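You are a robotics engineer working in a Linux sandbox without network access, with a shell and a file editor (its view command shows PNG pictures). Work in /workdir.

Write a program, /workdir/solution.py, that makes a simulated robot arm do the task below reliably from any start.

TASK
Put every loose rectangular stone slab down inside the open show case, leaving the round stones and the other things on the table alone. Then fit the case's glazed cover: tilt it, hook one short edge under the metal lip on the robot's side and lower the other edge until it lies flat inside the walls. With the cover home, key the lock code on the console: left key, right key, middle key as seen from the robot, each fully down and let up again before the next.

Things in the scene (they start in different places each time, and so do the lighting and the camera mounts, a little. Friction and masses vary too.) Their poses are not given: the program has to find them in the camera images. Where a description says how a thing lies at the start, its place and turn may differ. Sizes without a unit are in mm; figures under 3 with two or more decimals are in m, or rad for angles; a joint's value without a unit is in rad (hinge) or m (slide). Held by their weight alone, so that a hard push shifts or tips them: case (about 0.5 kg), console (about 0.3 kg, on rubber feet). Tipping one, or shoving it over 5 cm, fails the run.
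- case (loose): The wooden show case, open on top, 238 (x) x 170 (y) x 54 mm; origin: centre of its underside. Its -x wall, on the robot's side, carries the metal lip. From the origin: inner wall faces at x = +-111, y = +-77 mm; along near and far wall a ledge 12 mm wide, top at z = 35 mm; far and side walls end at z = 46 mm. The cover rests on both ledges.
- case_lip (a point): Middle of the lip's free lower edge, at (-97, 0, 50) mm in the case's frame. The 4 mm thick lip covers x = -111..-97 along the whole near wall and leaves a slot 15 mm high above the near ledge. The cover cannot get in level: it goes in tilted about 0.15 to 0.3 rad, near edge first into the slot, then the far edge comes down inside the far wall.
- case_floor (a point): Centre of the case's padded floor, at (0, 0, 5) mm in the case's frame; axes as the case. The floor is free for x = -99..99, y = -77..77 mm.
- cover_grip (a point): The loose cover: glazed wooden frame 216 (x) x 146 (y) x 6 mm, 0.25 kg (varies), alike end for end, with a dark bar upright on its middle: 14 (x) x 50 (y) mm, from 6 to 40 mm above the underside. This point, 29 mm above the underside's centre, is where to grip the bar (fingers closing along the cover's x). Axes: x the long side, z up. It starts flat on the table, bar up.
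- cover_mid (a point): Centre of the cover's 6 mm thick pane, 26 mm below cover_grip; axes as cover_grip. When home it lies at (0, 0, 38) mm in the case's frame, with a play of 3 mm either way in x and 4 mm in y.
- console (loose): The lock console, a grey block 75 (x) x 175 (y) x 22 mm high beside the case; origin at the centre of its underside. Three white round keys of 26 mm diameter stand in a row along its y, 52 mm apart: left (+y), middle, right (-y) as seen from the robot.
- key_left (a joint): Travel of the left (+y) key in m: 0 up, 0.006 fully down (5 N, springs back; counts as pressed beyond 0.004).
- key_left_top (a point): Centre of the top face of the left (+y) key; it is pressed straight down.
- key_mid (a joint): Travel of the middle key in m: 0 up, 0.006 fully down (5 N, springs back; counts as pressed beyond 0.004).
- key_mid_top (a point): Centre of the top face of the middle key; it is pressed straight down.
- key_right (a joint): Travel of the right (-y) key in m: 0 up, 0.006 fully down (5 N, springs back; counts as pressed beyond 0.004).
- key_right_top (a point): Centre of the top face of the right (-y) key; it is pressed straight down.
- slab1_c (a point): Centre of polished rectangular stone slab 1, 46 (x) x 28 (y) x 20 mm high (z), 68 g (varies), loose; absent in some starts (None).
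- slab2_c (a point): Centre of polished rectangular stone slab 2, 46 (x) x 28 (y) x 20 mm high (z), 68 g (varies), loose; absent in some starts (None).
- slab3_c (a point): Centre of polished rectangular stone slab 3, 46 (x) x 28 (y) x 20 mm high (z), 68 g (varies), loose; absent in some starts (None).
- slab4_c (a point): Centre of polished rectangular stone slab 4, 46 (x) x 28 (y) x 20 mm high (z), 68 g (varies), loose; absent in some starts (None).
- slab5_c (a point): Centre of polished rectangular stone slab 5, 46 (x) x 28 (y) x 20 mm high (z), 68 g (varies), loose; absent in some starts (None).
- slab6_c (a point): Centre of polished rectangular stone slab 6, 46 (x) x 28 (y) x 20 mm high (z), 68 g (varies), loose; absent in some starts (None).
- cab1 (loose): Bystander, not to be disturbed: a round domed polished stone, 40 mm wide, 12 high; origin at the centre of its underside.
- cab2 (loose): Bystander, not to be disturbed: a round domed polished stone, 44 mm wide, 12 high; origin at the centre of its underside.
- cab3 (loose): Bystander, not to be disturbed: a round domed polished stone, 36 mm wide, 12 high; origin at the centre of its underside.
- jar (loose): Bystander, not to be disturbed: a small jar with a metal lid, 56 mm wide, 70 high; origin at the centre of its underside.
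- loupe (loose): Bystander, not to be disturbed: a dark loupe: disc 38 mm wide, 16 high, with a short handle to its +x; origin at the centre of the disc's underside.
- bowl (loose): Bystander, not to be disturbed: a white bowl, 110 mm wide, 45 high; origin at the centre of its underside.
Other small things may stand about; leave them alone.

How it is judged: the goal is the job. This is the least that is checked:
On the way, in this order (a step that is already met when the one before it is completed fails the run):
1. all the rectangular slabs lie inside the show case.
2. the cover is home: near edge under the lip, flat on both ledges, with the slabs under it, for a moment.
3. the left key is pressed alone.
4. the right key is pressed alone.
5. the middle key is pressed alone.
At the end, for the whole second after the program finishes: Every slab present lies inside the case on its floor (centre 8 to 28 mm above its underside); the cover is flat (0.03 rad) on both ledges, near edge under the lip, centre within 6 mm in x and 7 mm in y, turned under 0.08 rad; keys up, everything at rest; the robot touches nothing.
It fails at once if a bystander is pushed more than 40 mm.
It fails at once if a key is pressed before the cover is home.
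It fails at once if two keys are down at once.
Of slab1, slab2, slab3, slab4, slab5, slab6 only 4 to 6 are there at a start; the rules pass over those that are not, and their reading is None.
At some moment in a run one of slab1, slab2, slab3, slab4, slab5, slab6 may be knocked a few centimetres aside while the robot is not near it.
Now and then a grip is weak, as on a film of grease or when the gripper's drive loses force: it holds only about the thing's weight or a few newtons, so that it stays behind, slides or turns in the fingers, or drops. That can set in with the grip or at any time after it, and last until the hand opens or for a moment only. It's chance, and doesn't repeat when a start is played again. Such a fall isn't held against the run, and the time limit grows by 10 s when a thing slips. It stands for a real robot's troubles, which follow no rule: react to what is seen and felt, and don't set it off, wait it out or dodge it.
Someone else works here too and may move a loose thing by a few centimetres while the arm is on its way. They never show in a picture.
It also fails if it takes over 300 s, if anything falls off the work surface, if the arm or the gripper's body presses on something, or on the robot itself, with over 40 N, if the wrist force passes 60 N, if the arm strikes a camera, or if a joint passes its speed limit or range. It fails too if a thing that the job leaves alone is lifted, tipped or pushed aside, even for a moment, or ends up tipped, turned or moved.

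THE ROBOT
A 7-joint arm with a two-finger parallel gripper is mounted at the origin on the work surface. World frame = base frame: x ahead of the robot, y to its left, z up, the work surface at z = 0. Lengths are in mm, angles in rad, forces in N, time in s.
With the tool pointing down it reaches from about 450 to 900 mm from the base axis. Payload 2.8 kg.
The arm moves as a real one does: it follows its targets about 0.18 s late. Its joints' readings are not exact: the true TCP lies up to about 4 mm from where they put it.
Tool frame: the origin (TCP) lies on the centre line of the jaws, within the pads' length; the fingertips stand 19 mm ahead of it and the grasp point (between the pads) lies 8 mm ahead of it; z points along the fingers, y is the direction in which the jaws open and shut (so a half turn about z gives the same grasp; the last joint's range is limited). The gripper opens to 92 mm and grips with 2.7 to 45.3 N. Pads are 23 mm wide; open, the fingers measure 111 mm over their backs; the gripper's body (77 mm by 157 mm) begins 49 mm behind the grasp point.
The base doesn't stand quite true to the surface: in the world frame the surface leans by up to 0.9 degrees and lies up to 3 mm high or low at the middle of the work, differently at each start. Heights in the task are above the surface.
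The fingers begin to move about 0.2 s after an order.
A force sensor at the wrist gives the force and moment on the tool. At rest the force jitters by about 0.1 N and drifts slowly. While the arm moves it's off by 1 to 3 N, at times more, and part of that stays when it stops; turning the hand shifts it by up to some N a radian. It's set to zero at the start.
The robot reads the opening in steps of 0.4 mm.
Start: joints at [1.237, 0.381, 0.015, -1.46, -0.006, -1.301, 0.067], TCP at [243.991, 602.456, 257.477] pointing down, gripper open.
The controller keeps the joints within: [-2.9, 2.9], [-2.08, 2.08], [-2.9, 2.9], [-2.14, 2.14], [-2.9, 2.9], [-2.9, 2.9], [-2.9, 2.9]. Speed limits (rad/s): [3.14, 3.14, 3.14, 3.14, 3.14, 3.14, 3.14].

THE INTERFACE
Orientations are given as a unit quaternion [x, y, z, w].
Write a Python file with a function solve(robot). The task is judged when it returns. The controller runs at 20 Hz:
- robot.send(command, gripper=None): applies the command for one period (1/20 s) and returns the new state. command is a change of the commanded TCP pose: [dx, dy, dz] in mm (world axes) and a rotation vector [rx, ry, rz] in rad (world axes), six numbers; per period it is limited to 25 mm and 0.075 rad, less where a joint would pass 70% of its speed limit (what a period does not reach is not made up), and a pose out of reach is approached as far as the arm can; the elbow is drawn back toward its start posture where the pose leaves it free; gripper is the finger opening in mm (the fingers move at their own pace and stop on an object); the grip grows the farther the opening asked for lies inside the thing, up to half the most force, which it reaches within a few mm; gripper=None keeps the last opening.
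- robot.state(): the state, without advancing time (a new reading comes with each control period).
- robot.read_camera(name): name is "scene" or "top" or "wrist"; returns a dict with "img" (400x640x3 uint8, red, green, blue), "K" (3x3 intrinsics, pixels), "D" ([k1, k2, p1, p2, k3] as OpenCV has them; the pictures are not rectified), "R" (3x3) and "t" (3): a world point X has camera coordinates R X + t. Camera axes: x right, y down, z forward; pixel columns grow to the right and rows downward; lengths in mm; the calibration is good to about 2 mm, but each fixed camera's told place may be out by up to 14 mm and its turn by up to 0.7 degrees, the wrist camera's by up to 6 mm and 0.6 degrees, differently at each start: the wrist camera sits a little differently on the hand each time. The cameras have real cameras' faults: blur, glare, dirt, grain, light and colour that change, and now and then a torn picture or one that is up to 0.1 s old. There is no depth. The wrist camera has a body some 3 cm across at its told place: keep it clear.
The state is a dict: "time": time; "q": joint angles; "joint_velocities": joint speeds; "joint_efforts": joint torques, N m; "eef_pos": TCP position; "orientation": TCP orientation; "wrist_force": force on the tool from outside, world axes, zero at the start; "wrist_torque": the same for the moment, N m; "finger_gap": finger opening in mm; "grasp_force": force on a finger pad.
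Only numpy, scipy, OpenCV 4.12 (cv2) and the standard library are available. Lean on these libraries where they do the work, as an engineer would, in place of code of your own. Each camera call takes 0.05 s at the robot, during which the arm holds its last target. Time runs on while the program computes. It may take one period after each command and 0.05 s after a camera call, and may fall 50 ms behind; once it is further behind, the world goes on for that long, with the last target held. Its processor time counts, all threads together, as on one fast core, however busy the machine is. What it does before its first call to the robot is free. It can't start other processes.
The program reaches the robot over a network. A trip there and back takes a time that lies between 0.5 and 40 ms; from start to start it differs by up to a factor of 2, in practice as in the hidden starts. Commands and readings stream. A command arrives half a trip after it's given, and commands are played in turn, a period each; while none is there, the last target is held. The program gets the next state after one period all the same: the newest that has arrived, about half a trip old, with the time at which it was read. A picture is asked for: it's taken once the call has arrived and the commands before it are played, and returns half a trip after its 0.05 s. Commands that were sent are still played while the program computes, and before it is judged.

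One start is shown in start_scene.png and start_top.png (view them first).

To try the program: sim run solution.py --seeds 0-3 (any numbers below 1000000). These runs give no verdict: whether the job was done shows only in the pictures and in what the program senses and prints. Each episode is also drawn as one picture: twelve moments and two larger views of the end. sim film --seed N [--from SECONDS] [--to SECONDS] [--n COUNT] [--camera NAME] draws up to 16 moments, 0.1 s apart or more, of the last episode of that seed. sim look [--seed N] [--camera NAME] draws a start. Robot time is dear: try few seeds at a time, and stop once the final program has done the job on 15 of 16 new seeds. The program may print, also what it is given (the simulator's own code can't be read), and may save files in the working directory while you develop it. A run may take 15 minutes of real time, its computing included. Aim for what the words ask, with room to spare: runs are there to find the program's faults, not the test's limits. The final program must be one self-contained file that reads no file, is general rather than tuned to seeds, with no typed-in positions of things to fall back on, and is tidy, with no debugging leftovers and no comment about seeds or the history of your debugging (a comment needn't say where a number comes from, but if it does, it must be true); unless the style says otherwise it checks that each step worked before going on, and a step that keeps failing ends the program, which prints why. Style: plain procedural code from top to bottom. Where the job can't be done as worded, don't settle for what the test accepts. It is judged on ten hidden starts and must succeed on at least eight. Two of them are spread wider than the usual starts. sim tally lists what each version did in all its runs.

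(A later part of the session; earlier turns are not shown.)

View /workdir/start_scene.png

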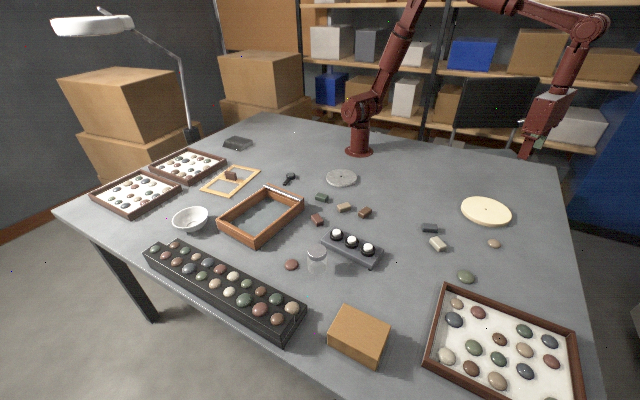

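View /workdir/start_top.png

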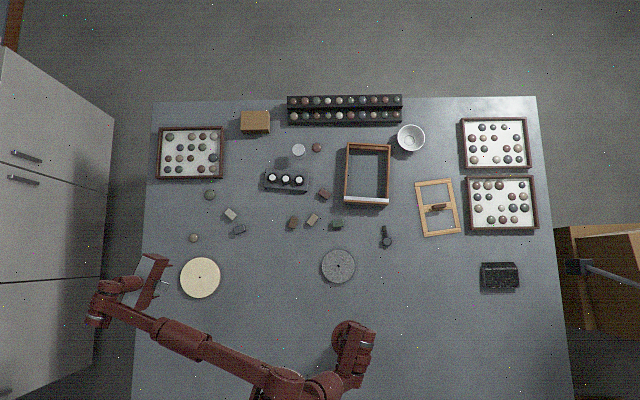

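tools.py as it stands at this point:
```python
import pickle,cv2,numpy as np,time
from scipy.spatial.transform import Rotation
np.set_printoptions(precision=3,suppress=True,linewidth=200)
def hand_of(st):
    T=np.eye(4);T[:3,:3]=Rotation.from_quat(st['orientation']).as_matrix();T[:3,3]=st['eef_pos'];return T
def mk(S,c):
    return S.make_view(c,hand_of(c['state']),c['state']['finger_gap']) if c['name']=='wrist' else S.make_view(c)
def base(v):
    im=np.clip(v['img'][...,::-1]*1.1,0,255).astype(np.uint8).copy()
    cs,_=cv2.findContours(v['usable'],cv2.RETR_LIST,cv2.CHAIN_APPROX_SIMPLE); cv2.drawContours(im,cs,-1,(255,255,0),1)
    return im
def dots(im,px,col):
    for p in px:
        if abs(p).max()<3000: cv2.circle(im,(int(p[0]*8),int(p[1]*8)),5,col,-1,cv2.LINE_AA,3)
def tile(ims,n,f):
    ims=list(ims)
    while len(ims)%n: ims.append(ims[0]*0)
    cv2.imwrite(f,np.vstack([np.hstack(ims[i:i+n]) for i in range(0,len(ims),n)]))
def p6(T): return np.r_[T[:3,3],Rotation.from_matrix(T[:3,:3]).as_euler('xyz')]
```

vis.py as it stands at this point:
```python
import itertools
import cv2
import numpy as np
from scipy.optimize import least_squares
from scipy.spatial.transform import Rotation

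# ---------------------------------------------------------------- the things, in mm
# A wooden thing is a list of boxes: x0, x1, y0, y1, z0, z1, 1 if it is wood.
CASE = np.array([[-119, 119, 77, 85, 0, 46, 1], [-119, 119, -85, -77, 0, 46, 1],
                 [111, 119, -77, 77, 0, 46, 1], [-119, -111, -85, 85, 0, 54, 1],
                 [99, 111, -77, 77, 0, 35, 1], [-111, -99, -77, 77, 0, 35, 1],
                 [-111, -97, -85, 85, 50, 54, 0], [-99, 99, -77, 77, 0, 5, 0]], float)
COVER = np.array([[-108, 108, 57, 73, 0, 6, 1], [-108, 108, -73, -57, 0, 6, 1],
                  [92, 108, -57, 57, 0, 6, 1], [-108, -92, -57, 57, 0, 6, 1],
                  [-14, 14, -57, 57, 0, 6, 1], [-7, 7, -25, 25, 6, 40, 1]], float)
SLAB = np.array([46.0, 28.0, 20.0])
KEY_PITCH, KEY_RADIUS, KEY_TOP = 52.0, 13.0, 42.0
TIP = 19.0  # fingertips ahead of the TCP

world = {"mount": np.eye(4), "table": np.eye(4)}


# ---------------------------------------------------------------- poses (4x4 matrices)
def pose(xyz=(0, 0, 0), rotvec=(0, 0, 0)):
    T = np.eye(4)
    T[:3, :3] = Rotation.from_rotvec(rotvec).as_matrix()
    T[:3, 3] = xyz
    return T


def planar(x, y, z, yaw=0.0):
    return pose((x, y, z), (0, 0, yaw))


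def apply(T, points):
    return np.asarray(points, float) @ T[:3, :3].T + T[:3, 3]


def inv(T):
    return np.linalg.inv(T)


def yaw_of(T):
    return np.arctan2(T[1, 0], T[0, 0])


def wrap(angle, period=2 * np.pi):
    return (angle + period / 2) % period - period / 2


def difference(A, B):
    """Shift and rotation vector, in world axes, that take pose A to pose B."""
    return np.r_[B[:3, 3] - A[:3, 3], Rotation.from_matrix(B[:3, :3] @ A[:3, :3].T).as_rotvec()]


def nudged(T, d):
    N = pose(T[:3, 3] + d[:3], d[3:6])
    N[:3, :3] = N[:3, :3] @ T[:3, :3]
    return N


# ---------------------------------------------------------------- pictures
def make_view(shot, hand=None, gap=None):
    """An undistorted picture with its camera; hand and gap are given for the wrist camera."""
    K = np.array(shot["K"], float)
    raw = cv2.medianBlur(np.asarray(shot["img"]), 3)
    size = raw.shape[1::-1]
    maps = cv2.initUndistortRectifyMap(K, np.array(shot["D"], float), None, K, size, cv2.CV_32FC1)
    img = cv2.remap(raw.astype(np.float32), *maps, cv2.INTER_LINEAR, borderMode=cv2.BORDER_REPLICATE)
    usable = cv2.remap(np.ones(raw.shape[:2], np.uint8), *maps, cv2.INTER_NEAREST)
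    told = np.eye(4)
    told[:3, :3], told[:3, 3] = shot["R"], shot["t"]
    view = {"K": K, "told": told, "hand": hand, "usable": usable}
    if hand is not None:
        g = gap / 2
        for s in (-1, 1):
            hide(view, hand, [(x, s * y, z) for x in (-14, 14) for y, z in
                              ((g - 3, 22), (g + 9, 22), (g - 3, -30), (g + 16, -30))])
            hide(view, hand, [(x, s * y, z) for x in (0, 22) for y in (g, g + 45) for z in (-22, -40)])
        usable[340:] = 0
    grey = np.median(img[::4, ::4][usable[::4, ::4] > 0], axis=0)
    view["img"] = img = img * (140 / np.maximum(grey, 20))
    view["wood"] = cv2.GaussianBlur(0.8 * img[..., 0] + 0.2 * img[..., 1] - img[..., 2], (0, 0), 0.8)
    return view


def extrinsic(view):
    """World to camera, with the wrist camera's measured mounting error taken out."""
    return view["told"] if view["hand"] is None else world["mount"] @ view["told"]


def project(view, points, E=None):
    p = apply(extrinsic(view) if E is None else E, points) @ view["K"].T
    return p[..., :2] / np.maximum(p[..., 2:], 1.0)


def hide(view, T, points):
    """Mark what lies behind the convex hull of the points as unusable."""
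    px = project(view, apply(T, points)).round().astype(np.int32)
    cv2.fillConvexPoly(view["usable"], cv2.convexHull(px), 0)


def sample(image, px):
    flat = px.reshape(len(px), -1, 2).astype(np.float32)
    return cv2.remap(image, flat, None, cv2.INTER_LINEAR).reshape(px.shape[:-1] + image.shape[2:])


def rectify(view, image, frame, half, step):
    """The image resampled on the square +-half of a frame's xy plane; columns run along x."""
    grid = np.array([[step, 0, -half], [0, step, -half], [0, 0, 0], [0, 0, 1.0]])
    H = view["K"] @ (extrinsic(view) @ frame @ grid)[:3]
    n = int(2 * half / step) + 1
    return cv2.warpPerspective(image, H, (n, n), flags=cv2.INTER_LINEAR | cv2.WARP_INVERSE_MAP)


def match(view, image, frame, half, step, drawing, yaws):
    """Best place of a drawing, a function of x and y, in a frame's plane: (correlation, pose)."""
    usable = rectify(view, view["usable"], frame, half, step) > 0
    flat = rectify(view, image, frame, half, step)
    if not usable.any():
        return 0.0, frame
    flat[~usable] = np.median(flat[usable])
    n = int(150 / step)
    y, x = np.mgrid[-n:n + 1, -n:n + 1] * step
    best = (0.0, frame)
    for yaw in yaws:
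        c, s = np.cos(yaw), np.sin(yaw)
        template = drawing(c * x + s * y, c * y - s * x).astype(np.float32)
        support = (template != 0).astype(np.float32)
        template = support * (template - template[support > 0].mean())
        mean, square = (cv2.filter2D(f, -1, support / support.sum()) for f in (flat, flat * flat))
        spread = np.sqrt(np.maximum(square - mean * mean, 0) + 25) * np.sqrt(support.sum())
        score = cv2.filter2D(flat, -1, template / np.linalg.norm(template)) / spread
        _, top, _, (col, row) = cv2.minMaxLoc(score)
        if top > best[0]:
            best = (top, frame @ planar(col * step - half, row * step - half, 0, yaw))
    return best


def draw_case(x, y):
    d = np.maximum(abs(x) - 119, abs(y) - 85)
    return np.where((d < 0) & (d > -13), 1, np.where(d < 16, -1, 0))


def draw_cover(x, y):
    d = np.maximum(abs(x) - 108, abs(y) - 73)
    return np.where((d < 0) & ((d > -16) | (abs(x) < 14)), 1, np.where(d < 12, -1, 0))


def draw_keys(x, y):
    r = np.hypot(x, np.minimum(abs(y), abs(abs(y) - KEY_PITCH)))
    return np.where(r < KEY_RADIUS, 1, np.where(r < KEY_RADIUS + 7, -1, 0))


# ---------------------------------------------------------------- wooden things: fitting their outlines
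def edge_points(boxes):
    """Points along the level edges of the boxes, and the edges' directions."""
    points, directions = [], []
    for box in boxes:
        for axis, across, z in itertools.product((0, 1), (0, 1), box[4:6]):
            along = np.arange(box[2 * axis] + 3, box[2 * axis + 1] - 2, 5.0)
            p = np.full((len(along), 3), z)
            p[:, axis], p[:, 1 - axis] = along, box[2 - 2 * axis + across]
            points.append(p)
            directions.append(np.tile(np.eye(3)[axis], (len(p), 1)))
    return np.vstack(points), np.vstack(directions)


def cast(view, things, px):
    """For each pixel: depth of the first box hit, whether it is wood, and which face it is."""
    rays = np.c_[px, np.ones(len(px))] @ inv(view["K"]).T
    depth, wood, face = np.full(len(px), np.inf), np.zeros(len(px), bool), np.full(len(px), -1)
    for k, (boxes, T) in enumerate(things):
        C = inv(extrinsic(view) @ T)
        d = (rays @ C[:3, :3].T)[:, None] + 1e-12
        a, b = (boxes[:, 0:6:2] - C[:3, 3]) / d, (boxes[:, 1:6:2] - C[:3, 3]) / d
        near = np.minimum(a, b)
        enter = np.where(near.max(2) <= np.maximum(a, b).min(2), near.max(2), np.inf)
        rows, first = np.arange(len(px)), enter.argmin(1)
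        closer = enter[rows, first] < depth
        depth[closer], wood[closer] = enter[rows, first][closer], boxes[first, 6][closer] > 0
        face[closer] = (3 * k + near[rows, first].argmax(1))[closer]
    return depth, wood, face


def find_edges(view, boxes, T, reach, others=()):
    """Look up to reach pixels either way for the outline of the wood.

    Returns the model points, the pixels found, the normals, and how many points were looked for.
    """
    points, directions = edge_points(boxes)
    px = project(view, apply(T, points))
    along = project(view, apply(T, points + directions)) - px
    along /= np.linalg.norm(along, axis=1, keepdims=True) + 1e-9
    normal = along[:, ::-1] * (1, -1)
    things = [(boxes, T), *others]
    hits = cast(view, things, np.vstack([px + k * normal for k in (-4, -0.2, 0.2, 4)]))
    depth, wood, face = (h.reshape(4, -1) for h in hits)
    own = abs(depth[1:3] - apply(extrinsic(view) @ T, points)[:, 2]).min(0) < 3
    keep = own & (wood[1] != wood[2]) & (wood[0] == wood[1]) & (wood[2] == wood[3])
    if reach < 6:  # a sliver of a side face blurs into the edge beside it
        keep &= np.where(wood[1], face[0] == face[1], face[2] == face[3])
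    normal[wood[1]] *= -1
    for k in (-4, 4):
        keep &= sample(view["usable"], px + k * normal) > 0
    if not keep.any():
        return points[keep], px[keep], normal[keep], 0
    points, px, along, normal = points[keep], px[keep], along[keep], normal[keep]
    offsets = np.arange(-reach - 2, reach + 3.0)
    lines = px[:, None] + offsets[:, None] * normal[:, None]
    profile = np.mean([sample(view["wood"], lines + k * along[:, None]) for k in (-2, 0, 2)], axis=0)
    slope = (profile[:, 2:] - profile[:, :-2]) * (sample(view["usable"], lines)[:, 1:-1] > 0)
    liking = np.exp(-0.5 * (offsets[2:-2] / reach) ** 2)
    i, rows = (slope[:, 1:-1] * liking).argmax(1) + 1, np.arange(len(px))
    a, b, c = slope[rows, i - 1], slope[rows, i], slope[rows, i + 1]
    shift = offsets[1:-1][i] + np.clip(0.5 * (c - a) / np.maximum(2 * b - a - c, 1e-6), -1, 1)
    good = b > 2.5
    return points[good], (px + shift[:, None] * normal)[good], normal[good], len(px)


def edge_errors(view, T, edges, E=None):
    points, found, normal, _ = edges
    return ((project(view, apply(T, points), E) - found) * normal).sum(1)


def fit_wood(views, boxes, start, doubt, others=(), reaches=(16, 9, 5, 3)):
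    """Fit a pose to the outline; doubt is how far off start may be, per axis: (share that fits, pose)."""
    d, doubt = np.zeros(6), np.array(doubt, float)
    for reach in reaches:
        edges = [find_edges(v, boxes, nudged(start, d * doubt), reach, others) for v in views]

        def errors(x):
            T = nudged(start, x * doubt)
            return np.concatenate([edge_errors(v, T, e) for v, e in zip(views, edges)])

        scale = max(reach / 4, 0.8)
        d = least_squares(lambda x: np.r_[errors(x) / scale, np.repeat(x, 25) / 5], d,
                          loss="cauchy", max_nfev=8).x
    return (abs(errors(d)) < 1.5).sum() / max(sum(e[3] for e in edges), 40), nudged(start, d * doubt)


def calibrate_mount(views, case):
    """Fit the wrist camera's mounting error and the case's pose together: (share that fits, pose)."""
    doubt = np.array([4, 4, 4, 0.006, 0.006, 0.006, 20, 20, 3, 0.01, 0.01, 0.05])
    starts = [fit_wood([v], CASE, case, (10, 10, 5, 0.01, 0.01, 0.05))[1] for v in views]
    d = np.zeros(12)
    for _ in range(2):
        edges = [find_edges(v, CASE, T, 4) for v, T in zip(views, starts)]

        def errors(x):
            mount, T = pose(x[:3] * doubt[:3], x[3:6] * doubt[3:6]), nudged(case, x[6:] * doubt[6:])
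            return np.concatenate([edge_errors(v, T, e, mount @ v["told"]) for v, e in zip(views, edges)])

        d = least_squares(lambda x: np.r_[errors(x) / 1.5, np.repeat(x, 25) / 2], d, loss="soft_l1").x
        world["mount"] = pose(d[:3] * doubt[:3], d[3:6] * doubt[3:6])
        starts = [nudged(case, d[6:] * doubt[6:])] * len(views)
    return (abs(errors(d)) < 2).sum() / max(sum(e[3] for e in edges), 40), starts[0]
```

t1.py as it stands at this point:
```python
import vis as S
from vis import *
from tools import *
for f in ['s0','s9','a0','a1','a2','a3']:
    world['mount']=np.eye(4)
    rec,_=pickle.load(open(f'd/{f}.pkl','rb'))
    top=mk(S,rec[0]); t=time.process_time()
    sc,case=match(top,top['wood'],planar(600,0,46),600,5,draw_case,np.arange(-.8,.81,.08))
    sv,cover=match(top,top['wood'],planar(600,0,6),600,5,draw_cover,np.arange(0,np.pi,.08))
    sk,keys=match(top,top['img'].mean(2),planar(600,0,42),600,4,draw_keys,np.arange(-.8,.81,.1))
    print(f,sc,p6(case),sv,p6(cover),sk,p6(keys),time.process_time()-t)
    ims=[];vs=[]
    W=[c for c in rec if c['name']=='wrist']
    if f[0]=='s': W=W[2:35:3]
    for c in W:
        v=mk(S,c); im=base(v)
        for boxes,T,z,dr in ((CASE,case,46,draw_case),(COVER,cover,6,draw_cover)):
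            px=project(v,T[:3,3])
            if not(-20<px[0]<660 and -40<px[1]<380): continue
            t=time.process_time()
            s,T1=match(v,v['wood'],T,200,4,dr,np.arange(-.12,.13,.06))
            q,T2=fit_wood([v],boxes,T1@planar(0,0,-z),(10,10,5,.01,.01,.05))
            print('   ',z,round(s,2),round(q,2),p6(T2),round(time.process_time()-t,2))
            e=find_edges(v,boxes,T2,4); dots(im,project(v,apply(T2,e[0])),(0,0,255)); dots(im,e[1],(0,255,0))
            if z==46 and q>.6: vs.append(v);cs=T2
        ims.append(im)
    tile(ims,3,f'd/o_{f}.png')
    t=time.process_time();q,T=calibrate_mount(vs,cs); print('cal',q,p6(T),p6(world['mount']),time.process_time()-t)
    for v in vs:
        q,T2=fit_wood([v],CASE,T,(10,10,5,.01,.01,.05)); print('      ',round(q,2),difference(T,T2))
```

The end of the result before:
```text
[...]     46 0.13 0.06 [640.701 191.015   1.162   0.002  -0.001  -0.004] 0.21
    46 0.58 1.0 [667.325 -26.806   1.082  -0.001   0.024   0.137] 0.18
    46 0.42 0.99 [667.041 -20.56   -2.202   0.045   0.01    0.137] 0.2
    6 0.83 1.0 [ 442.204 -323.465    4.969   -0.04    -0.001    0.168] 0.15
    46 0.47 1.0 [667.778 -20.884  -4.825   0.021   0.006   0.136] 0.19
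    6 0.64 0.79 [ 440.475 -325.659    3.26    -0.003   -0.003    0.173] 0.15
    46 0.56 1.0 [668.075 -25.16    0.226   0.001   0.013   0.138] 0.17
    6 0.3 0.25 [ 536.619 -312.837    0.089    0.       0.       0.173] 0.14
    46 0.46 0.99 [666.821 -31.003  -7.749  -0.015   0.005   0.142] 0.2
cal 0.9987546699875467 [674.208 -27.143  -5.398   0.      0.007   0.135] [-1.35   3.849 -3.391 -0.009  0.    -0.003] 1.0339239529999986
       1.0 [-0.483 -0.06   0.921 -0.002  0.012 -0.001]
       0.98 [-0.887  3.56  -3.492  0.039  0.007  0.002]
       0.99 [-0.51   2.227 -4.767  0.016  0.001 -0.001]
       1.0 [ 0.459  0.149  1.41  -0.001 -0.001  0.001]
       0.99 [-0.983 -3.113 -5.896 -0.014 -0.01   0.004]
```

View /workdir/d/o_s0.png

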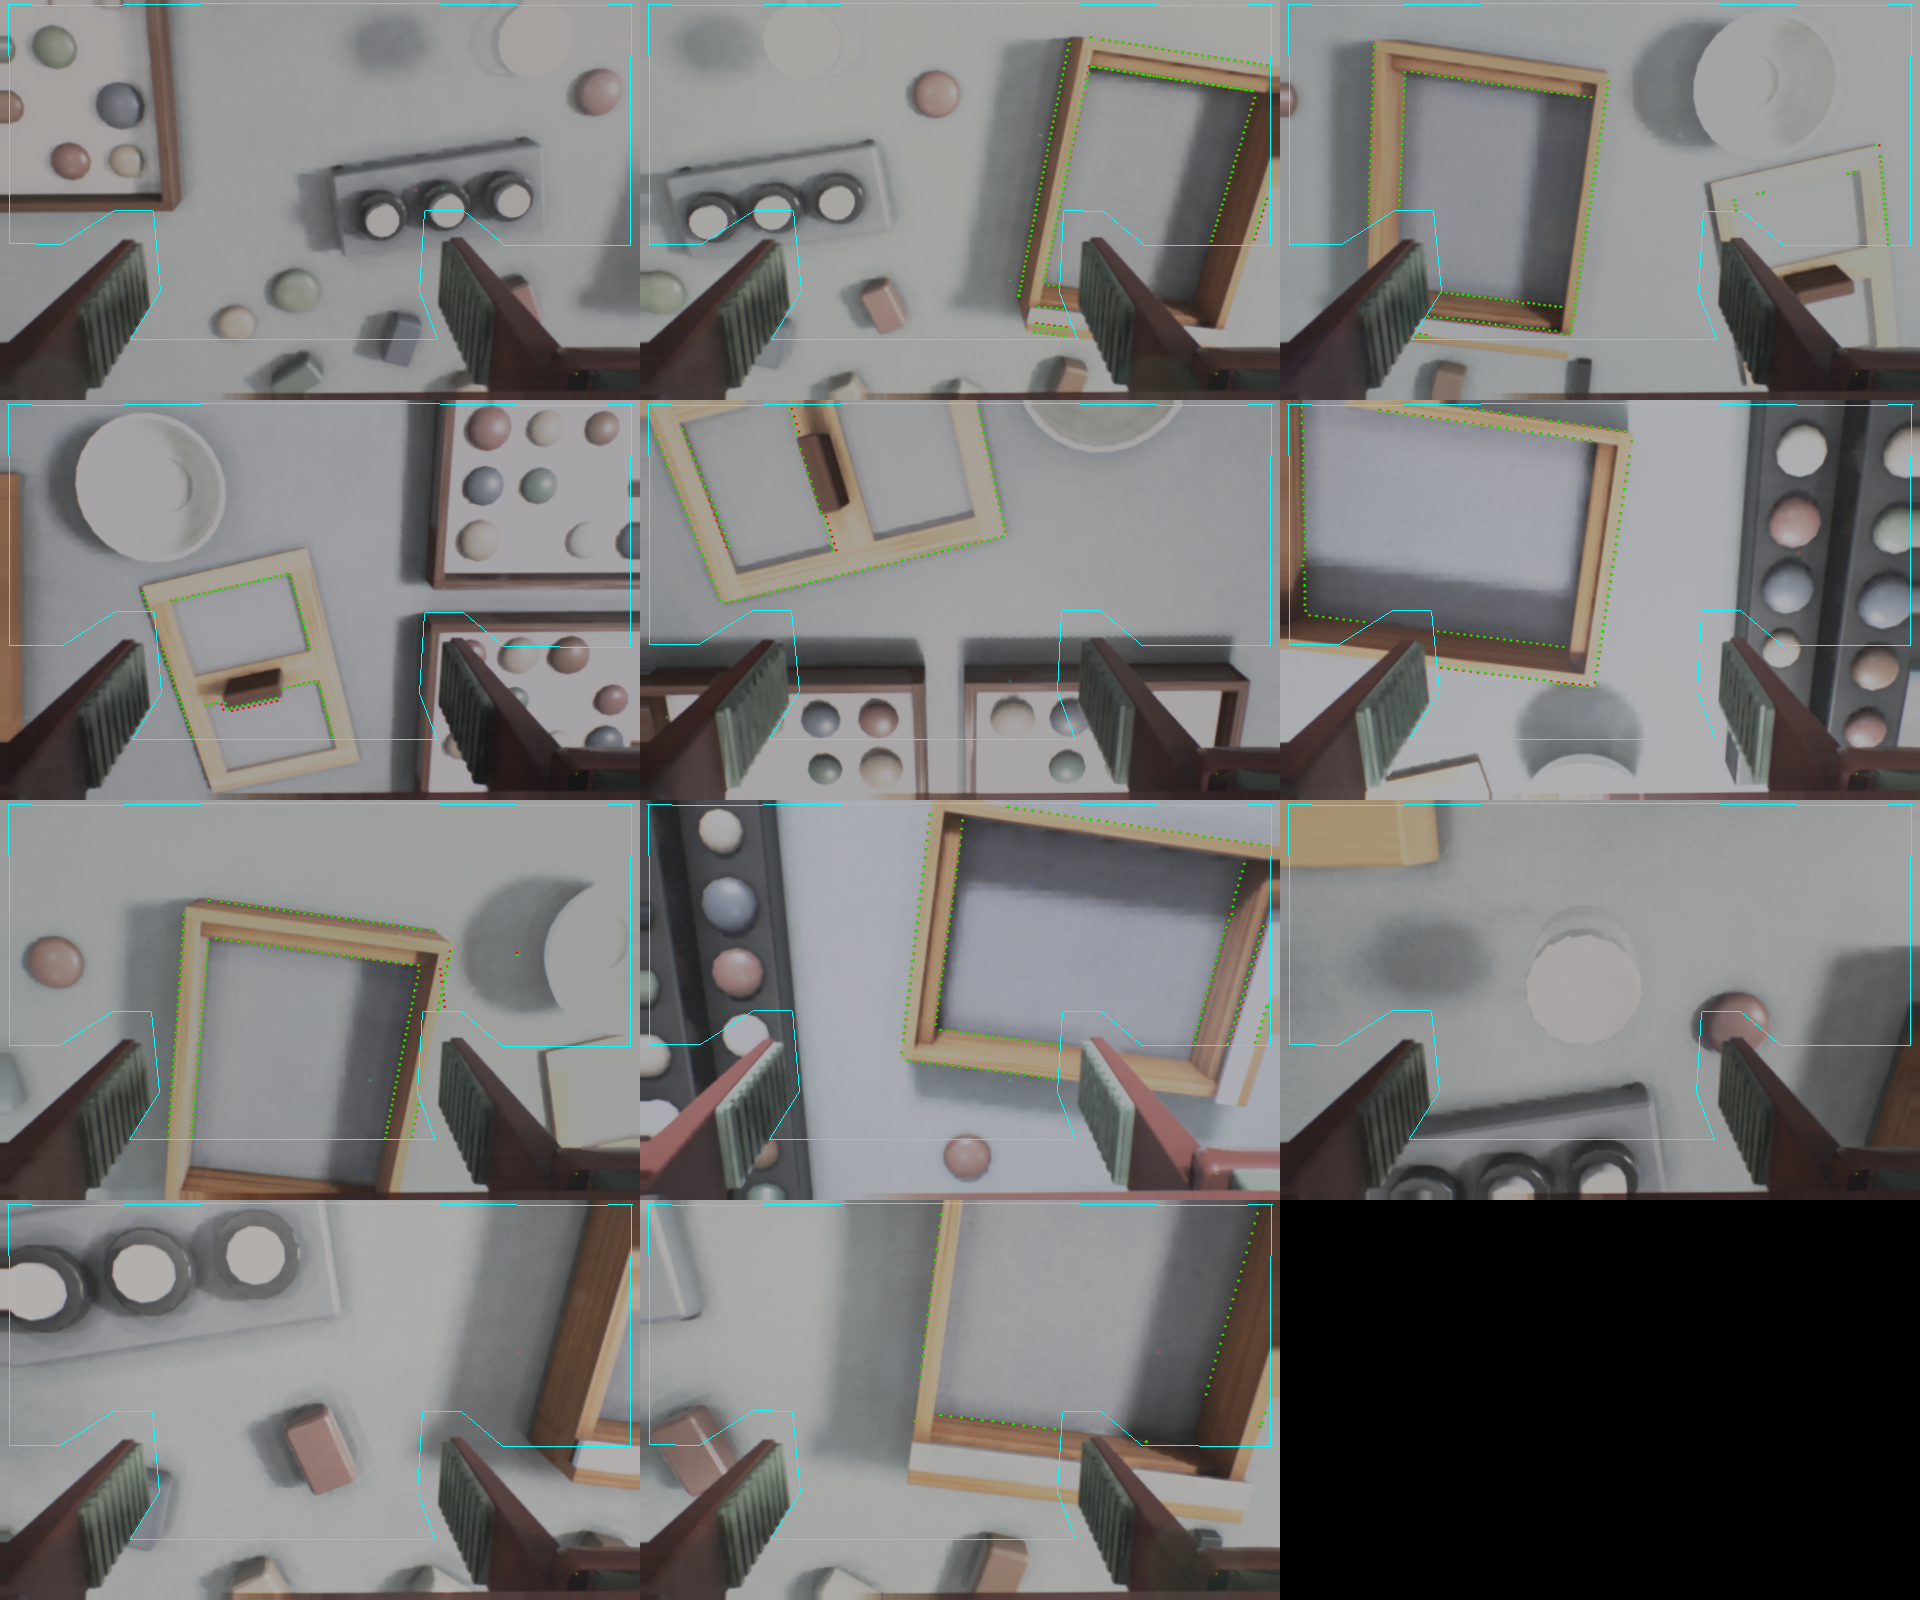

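```bash
cd /workdir; python3 - <<'E'
s=open('vis.py').read()
s=s.replace("for x in (0, 22) for y in (g, g + 45) for z in (-22, -40)])","for x in (0, 17) for y in (g, g + 45) for z in (-38, -45)])")
s=s.replace("((g - 3, 22), (g + 9, 22), (g - 3, -30), (g + 16, -30))","((g - 4, 19), (g + 10, 19), (g - 4, -40), (g + 16, -40))")
s+='''

# ---------------------------------------------------------------- slabs
def edge_field(view):
    """Per pixel, how clear an edge is (0 to 1) times the cosine and sine of twice its direction."""
    if "edges" not in view:
        log = np.log(view["img"] + 15)
        r, g, b = cv2.split(log)
        mix = cv2.GaussianBlur(cv2.merge([(r + g + b) / 3, 1.5 * (r - g), 1.2 * ((r + g) / 2 - b)]), (0, 0), 0.9)
        gx, gy = cv2.Sobel(mix, -1, 1, 0, scale=1 / 8), cv2.Sobel(mix, -1, 0, 1, scale=1 / 8)
        ones = np.ones((1, 3), np.float32)
        c, s = cv2.transform(gx * gx - gy * gy, ones), cv2.transform(2 * gx * gy, ones)
        square = np.hypot(c, s) + 1e-12
        strength = np.sqrt(square)
        clear = strength / (strength + 1.2 * cv2.GaussianBlur(strength, (0, 0), 4) + 0.006)
        gain = np.minimum(clear / 0.55, 1) ** 2 * view["usable"] / square
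        view["edges"] = cv2.merge([c * gain, s * gain, view["usable"].astype(np.float32)])
    return view["edges"]


def slab_scores(view, R, centre):
    """How well each of many slab poses fits the picture, 0 to 1; nan where the slab would be hidden."""
    E = extrinsic(view)
    R, centre = E[:3, :3] @ R, apply(E, centre)
    half = SLAB / 2 - 0.6
    axis = np.repeat([0, 1, 2], 4)
    signs = np.array([np.insert(s, a, 0) for a in range(3) for s in itertools.product((-1, 1), (-1, 1))])
    eye = -np.einsum("nij,ni->nj", R, centre)
    facing = (eye[:, None] * signs > half).sum(2)
    ends = signs * half + np.array([-0.85, 0.85])[:, None, None] * np.eye(3)[axis] * half
    p = (ends.reshape(-1, 3) @ R.transpose(0, 2, 1) + centre[:, None]) @ view["K"].T
    px = (p[..., :2] / p[..., 2:]).astype(np.float32)
    a, d = px[:, :12], px[:, 12:] - px[:, :12]
    length = np.hypot(d[..., 0], d[..., 1]) + 1e-6
    field = sample(edge_field(view), a[:, :, None] + np.linspace(0, 1, 7, dtype=np.float32)[:, None] * d[:, :, None])
    c, s = (d[..., 1] ** 2 - d[..., 0] ** 2) / length ** 2, -2 * d[..., 0] * d[..., 1] / length ** 2
    agree = np.maximum(field[..., 0] * c[..., None] + field[..., 1] * s[..., None], 0)
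    agree = agree ** 4 / (field[..., 0] ** 2 + field[..., 1] ** 2 + 1e-6) ** 1.5
    weight = np.array([0, 1, 0.4])[facing] * length
    seen = (field[..., 2].mean(2) * weight).sum(1) / weight.sum(1)
    score = (np.sqrt(agree.mean(2)) * weight).sum(1) / weight.sum(1)
    return np.where(seen > 0.85, score ** 2 / np.maximum(seen, 0.85), np.nan)


def fit_slab(views, start, spread, count=120, rounds=5):
    """Random search around a pose, narrowing on the best tries: (score, pose)."""
    rng = np.random.default_rng(0)
    mean, spread, best = np.zeros(6), np.array(spread, float), (0.0, start)
    for _ in range(rounds):
        d = mean + spread * rng.standard_normal((count, 6))
        d[0] = mean
        R = Rotation.from_rotvec(d[:, 3:]).as_matrix() @ start[:3, :3]
        scores = np.mean([np.nan_to_num(slab_scores(v, R, start[:3, 3] + d[:, :3])) for v in views], axis=0)
        order = np.argsort(-scores)[:count // 12]
        if scores[order[0]] > best[0]:
            best = (scores[order[0]], nudged(start, d[order[0]]))
        mean, spread = d[order[:len(order) // 2]].mean(0), 0.7 * d[order].std(0) + 0.2 * spread
    return best


LYING = {"flat": pose((0, 0, 10)), "on its side": pose((0, 0, 14), (np.pi / 2, 0, 0)),
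         "on end": pose((0, 0, 23), (0, np.pi / 2, 0))}


def slab_guesses(view, ground, half, lying, count):
    """Poses on the ground plane where the picture has edges like those of a slab's top face."""
    step = 2.0
    size = abs(lying[:3, :3]) @ SLAB
    frame = ground @ planar(0, 0, size[2] - 1)
    field = cv2.GaussianBlur(rectify(view, edge_field(view), frame, half, step)[..., :2], (0, 0), 0.7)
    o, x = project(view, apply(frame, [(0, 0, 0), (1, 0, 0)]))
    turn = np.arctan2(*(x - o)[::-1])  # the frame's x axis as it runs in the picture
    yaws = np.arange(12) * np.pi / 12
    maps = []
    for yaw in yaws:
        agree = field[..., 0] * np.float32(np.cos(2 * (turn - yaw))) + field[..., 1] * np.float32(np.sin(2 * (turn - yaw)))
        total = 0
        for k, sign in itertools.product((0, 1), (-1, 1)):
            side = np.zeros((14, 2))
            side[:, k], side[:, 1 - k] = sign * (size[k] / 2 - 1), np.linspace(-0.4, 0.4, 14) * size[1 - k]
            cols, rows = (apply(planar(0, 0, 0, yaw), np.c_[side, np.zeros(14)])[:, :2] / step).round().astype(int).T
            padded = np.pad(np.maximum(agree * (1 - 2 * k), 0), 16)
            n = len(agree)
            total = total + np.sqrt(sum(padded[16 + r:16 + r + n, 16 + c:16 + c + n] for r, c in zip(rows[::2], cols[::2])))
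        maps.append(total)
    score, which = np.max(maps, axis=0), np.argmax(maps, axis=0)
    guesses = []
    for _ in range(count):
        _, top, _, (col, row) = cv2.minMaxLoc(score)
        if top > 3.5:
            guesses.append(ground @ planar(col * step - half, row * step - half, 0, yaws[which[row, col]]) @ lying)
        cv2.circle(score, (col, row), 6, 0, -1)
    return guesses


def distinct(found, apart=22):
    """The best of each group of (score, pose) that lie at the same place."""
    kept = []
    for score, T in sorted(found, key=lambda f: -f[0]):
        if all(np.linalg.norm(T[:3, 3] - K[:3, 3]) > apart for _, K in kept):
            kept.append((score, T))
    return kept


def find_slabs(view, ground, half, ways=("flat",), count=10):
    return distinct([fit_slab([view], guess, (2, 2, 0.7, 0, 0, 0.1), 72, 4)
                     for way in ways for guess in slab_guesses(view, ground, half, LYING[way], count)])
'''
open('vis.py','w').write(s)
E
cat >> tools.py <<'E'
import itertools
def box(S,im,v,T,sc,col):
    P=np.array(list(itertools.product((-1,1),repeat=3)))*S.SLAB/2; px=S.project(v,S.apply(T,P))
    for i in range(8):
        for b in (1,2,4):
            if not i&b: cv2.line(im,tuple((px[i]*8).astype(int)),tuple((px[i|b]*8).astype(int)),col,1,cv2.LINE_AA,3)
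    cv2.putText(im,'%.2f'%sc,tuple((px.max(0)-(10,0)).astype(int)),0,.5,col,1,cv2.LINE_AA)
E
cat > t2.py <<'E'
import vis as S
from vis import *
from tools import *
D=[]
for f in ['s0','s9','a0','a1','a2','a3']:
    world['mount']=np.eye(4)
    rec,_=pickle.load(open(f'd/{f}.pkl','rb'))
    top=mk(S,rec[0])
    sv,cover=match(top,top['wood'],planar(600,0,6),600,5,draw_cover,np.arange(0,np.pi,.08))
    sk,keys=match(top,top['img'].mean(2),planar(600,0,42),600,4,draw_keys,np.arange(-.8,.81,.1))
    W=[c for c in rec if c['name']=='wrist']
    if f[0]=='s': W=W[2:35:3]
    ims=[]
    for c in W:
        v=mk(S,c); im=base(v)
        s,T1=match(v,v['wood'],cover,200,4,draw_cover,np.arange(-.12,.13,.06))
        if s>.5:
            q,T2=fit_wood([v],COVER,T1@planar(0,0,-6),(10,10,5,.01,.01,.05))
            D.append((v,T2,find_edges(v,COVER,T2,5)))
        s,T1=match(v,v['img'].mean(2),keys,200,2,draw_keys,np.arange(-.12,.13,.06))
        if s>.75: print('keys',round(s,2),p6(T1),'cam',inv(v['told'])[:3,3])
        t=time.process_time()
        F=find_slabs(v,planar(*apply(v['hand'],(-20,0,0))[:2],0),270)
        print(f,np.round([s for s,_ in F],2),round(time.process_time()-t,2))
        for s,T in F:
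            if s>.25: box(S,im,v,T,s,(0,0,255) if s>.45 else (255,0,0))
        ims.append(im)
    tile(ims,3,f'd/o_{f}.png')
def err(x):
    r=[]
    for i,(v,T,(p,fo,n,_)) in enumerate(D):
        p=p.copy()
        for k,(ax,val) in enumerate(((0,92),(1,57),(0,14))):
            m=abs(abs(p[:,ax])-val)<1e-6; p[m,ax]+=np.sign(p[m,ax])*x[k]
        r.append(edge_errors(v,nudged(T,x[3+6*i:9+6*i]*[1,1,1,.005,.005,.005]),(p,fo,n,0))); r.append(x[3+6*i:9+6*i]*.5)
    return np.concatenate(r)
print(least_squares(err,np.zeros(3+6*len(D)),loss='soft_l1').x[:3])
E
OMP_NUM_THREADS=1 python3 t2.py
```

View /workdir/d/o_a1.png

```text
s0 [0.3  0.25 0.24 0.21 0.19 0.18 0.14 0.14] 0.42
s0 [0.63 0.41 0.36 0.24 0.2  0.1  0.09 0.  ] 0.34
s0 [0.48 0.44 0.39 0.38 0.32 0.18] 0.36
s0 [0.43 0.39 0.3  0.26 0.26 0.24 0.24 0.13] 0.36
s0 [0.46 0.38 0.37 0.36 0.35 0.19 0.18] 0.33
s0 [0.49 0.38 0.32 0.3  0.27 0.25 0.12] 0.36
s0 [0.35 0.33 0.28 0.21 0.21 0.17] 0.31
s0 [0.42 0.32 0.27 0.27 0.25 0.2 ] 0.32
s0 [0.27 0.25 0.25 0.16 0.15 0.14 0.1  0.  ] 0.31
keys 0.83 [614.27  268.612  42.      0.      0.      0.16 ] cam [630.854 187.74  276.04 ]
s0 [0.59 0.31 0.29 0.27 0.22 0.21 0.  ] 0.3
s0 [0.53 0.3  0.3  0.27 0.24 0.  ] 0.29
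keys 0.83 [617.829 265.775  42.      0.      0.      0.2  ] cam [750.57  369.751 414.813]
s9 [0.3  0.24 0.23 0.2  0.19 0.19] 0.2
keys 0.81 [615.868 265.378  42.      0.      0.      0.2  ] cam [750.306 118.178 415.872]
s9 [0.58 0.33 0.26 0.25 0.25 0.2  0.18] 0.21
s9 [0.48 0.43 0.37 0.33 0.29 0.27 0.24] 0.21
s9 [0.41 0.38 0.37 0.29 0.27 0.25 0.23 0.21] 0.19
s9 [0.5  0.42 0.37 0.33 0.26 0.21 0.2 ] 0.19
s9 [0.37 0.28 0.27 0.26 0.26 0.22 0.21 0.21] 0.22
s9 [0.39 0.39 0.28 0.26 0.21 0.19] 0.29
s9 [0.4  0.33 0.33 0.31 0.28 0.24] 0.29
s9 [0.27 0.2  0.18 0.15 0.12] 0.3
keys 0.79 [615.471 267.338  42.      0.      0.      0.2  ] cam [630.445 187.398 275.807]
s9 [0.61 0.25 0.24 0.23 0.22 0.21] 0.31
s9 [0.45 0.45 0.3  0.24] 0.32
a0 [0.33 0.28 0.28 0.26 0.21] 0.31
a0 [0.46 0.34 0.26 0.25 0.25 0.16] 0.31
a0 [0.4  0.3  0.29 0.28 0.26 0.24 0.24 0.23 0.23 0.22] 0.31
a0 [0.24 0.21 0.21 0.2  0.2 ] 0.31
a0 [0.35 0.3  0.27 0.25 0.24 0.24 0.24 0.21 0.19] 0.31
a0 [0.53 0.47 0.32 0.31 0.3  0.27 0.25 0.24 0.2 ] 0.27
a0 [0.51 0.33 0.33 0.3  0.29 0.25 0.24 0.21] 0.31
a0 [0.38 0.32 0.32 0.3  0.29 0.24 0.16] 0.3
keys 0.9 [611.561 219.221  42.      0.      0.     -0.04 ] cam [630.098 194.543 423.897]
a0 [0.67 0.6  0.33 0.31 0.31 0.28 0.23 0.23] 0.3
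keys 0.87 [613.75  221.012  42.      0.      0.     -0.04 ] cam [528.739 392.574 423.895]
a0 [0.61 0.55 0.54 0.48 0.24 0.22 0.2  0.19 0.13] 0.31
a0 [0.66 0.52 0.35 0.33 0.22 0.2 ] 0.32
a1 [0.52 0.33 0.26 0.25 0.17 0.17 0.14 0.14] 0.33
a1 [0.3  0.27 0.24 0.23 0.21 0.2  0.2 ] 0.31
a1 [0.47 0.31 0.28 0.27 0.25 0.25 0.22 0.18] 0.31
a1 [0.35 0.34 0.31 0.3  0.22 0.17 0.13] 0.31
a1 [0.36 0.33 0.29 0.28 0.28 0.27 0.27 0.24 0.23] 0.31
a1 [0.52 0.51 0.4  0.32 0.27 0.23 0.23] 0.34
a1 [0.5  0.47 0.32 0.31 0.31 0.3  0.29] 0.34
a1 [0.46 0.37 0.37 0.32 0.29 0.28 0.27 0.24] 0.35
keys 0.9 [515.008 274.15   42.      0.      0.     -0.04 ] cam [627.885 195.521 426.032]
a1 [0.66 0.61 0.44 0.36 0.27 0.26 0.24 0.24] 0.34
keys 0.9 [516.998 273.95   42.      0.      0.     -0.04 ] cam [526.666 393.061 426.033]
a1 [0.77 0.56 0.54 0.4  0.33 0.31 0.3  0.26 0.23 0.21] 0.36
a1 [0.73 0.32 0.25 0.25 0.23 0.23 0.23] 0.34
a2 [0.28 0.28 0.23 0.22 0.19] 0.33
a2 [0.3  0.24 0.24 0.24 0.21 0.21 0.16] 0.32
a2 [0.32 0.3  0.27 0.26 0.26 0.25] 0.24
a2 [0.33 0.29 0.28 0.25 0.22 0.21 0.14] 0.26
a2 [0.37 0.31 0.25 0.24 0.24 0.22 0.22 0.2 ] 0.27
a2 [0.52 0.47 0.46 0.44 0.37 0.32 0.32 0.21] 0.27
a2 [0.57 0.46 0.35 0.3  0.28 0.27 0.26 0.25] 0.27
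a2 [0.63 0.6  0.58 0.32 0.29 0.27 0.27 0.25] 0.2
a2 [0.71 0.55 0.52 0.44 0.34 0.3  0.29 0.25 0.24 0.23] 0.23
a2 [0.51 0.48 0.46 0.36 0.26 0.24 0.17] 0.32
a2 [0.25 0.19 0.14 0.14] 0.29
a3 [0.32 0.31 0.29 0.26 0.19] 0.32
a3 [0.3  0.3  0.26 0.26 0.25 0.24 0.23] 0.34
a3 [0.35 0.32 0.28 0.27 0.26 0.25 0.23 0.23 0.22] 0.35
a3 [0.27 0.26 0.26] 0.33
a3 [0.39 0.33 0.3  0.3  0.29 0.27 0.27 0.25 0.14] 0.33
a3 [0.55 0.54 0.44 0.39 0.39 0.35 0.31 0.27 0.24] 0.3
a3 [0.58 0.47 0.38 0.33 0.31 0.27 0.27] 0.3
a3 [0.57 0.49 0.33 0.29 0.29 0.22 0.21 0.2 ] 0.31
a3 [0.56 0.43 0.38 0.31 0.3  0.22 0.2  0.19] 0.09
a3 [0.36 0.29 0.28 0.25 0.2  0.18] 0.08
a3 [0.68 0.29 0.26 0.22] 0.09
[-2.245 -1.96   1.093]
```

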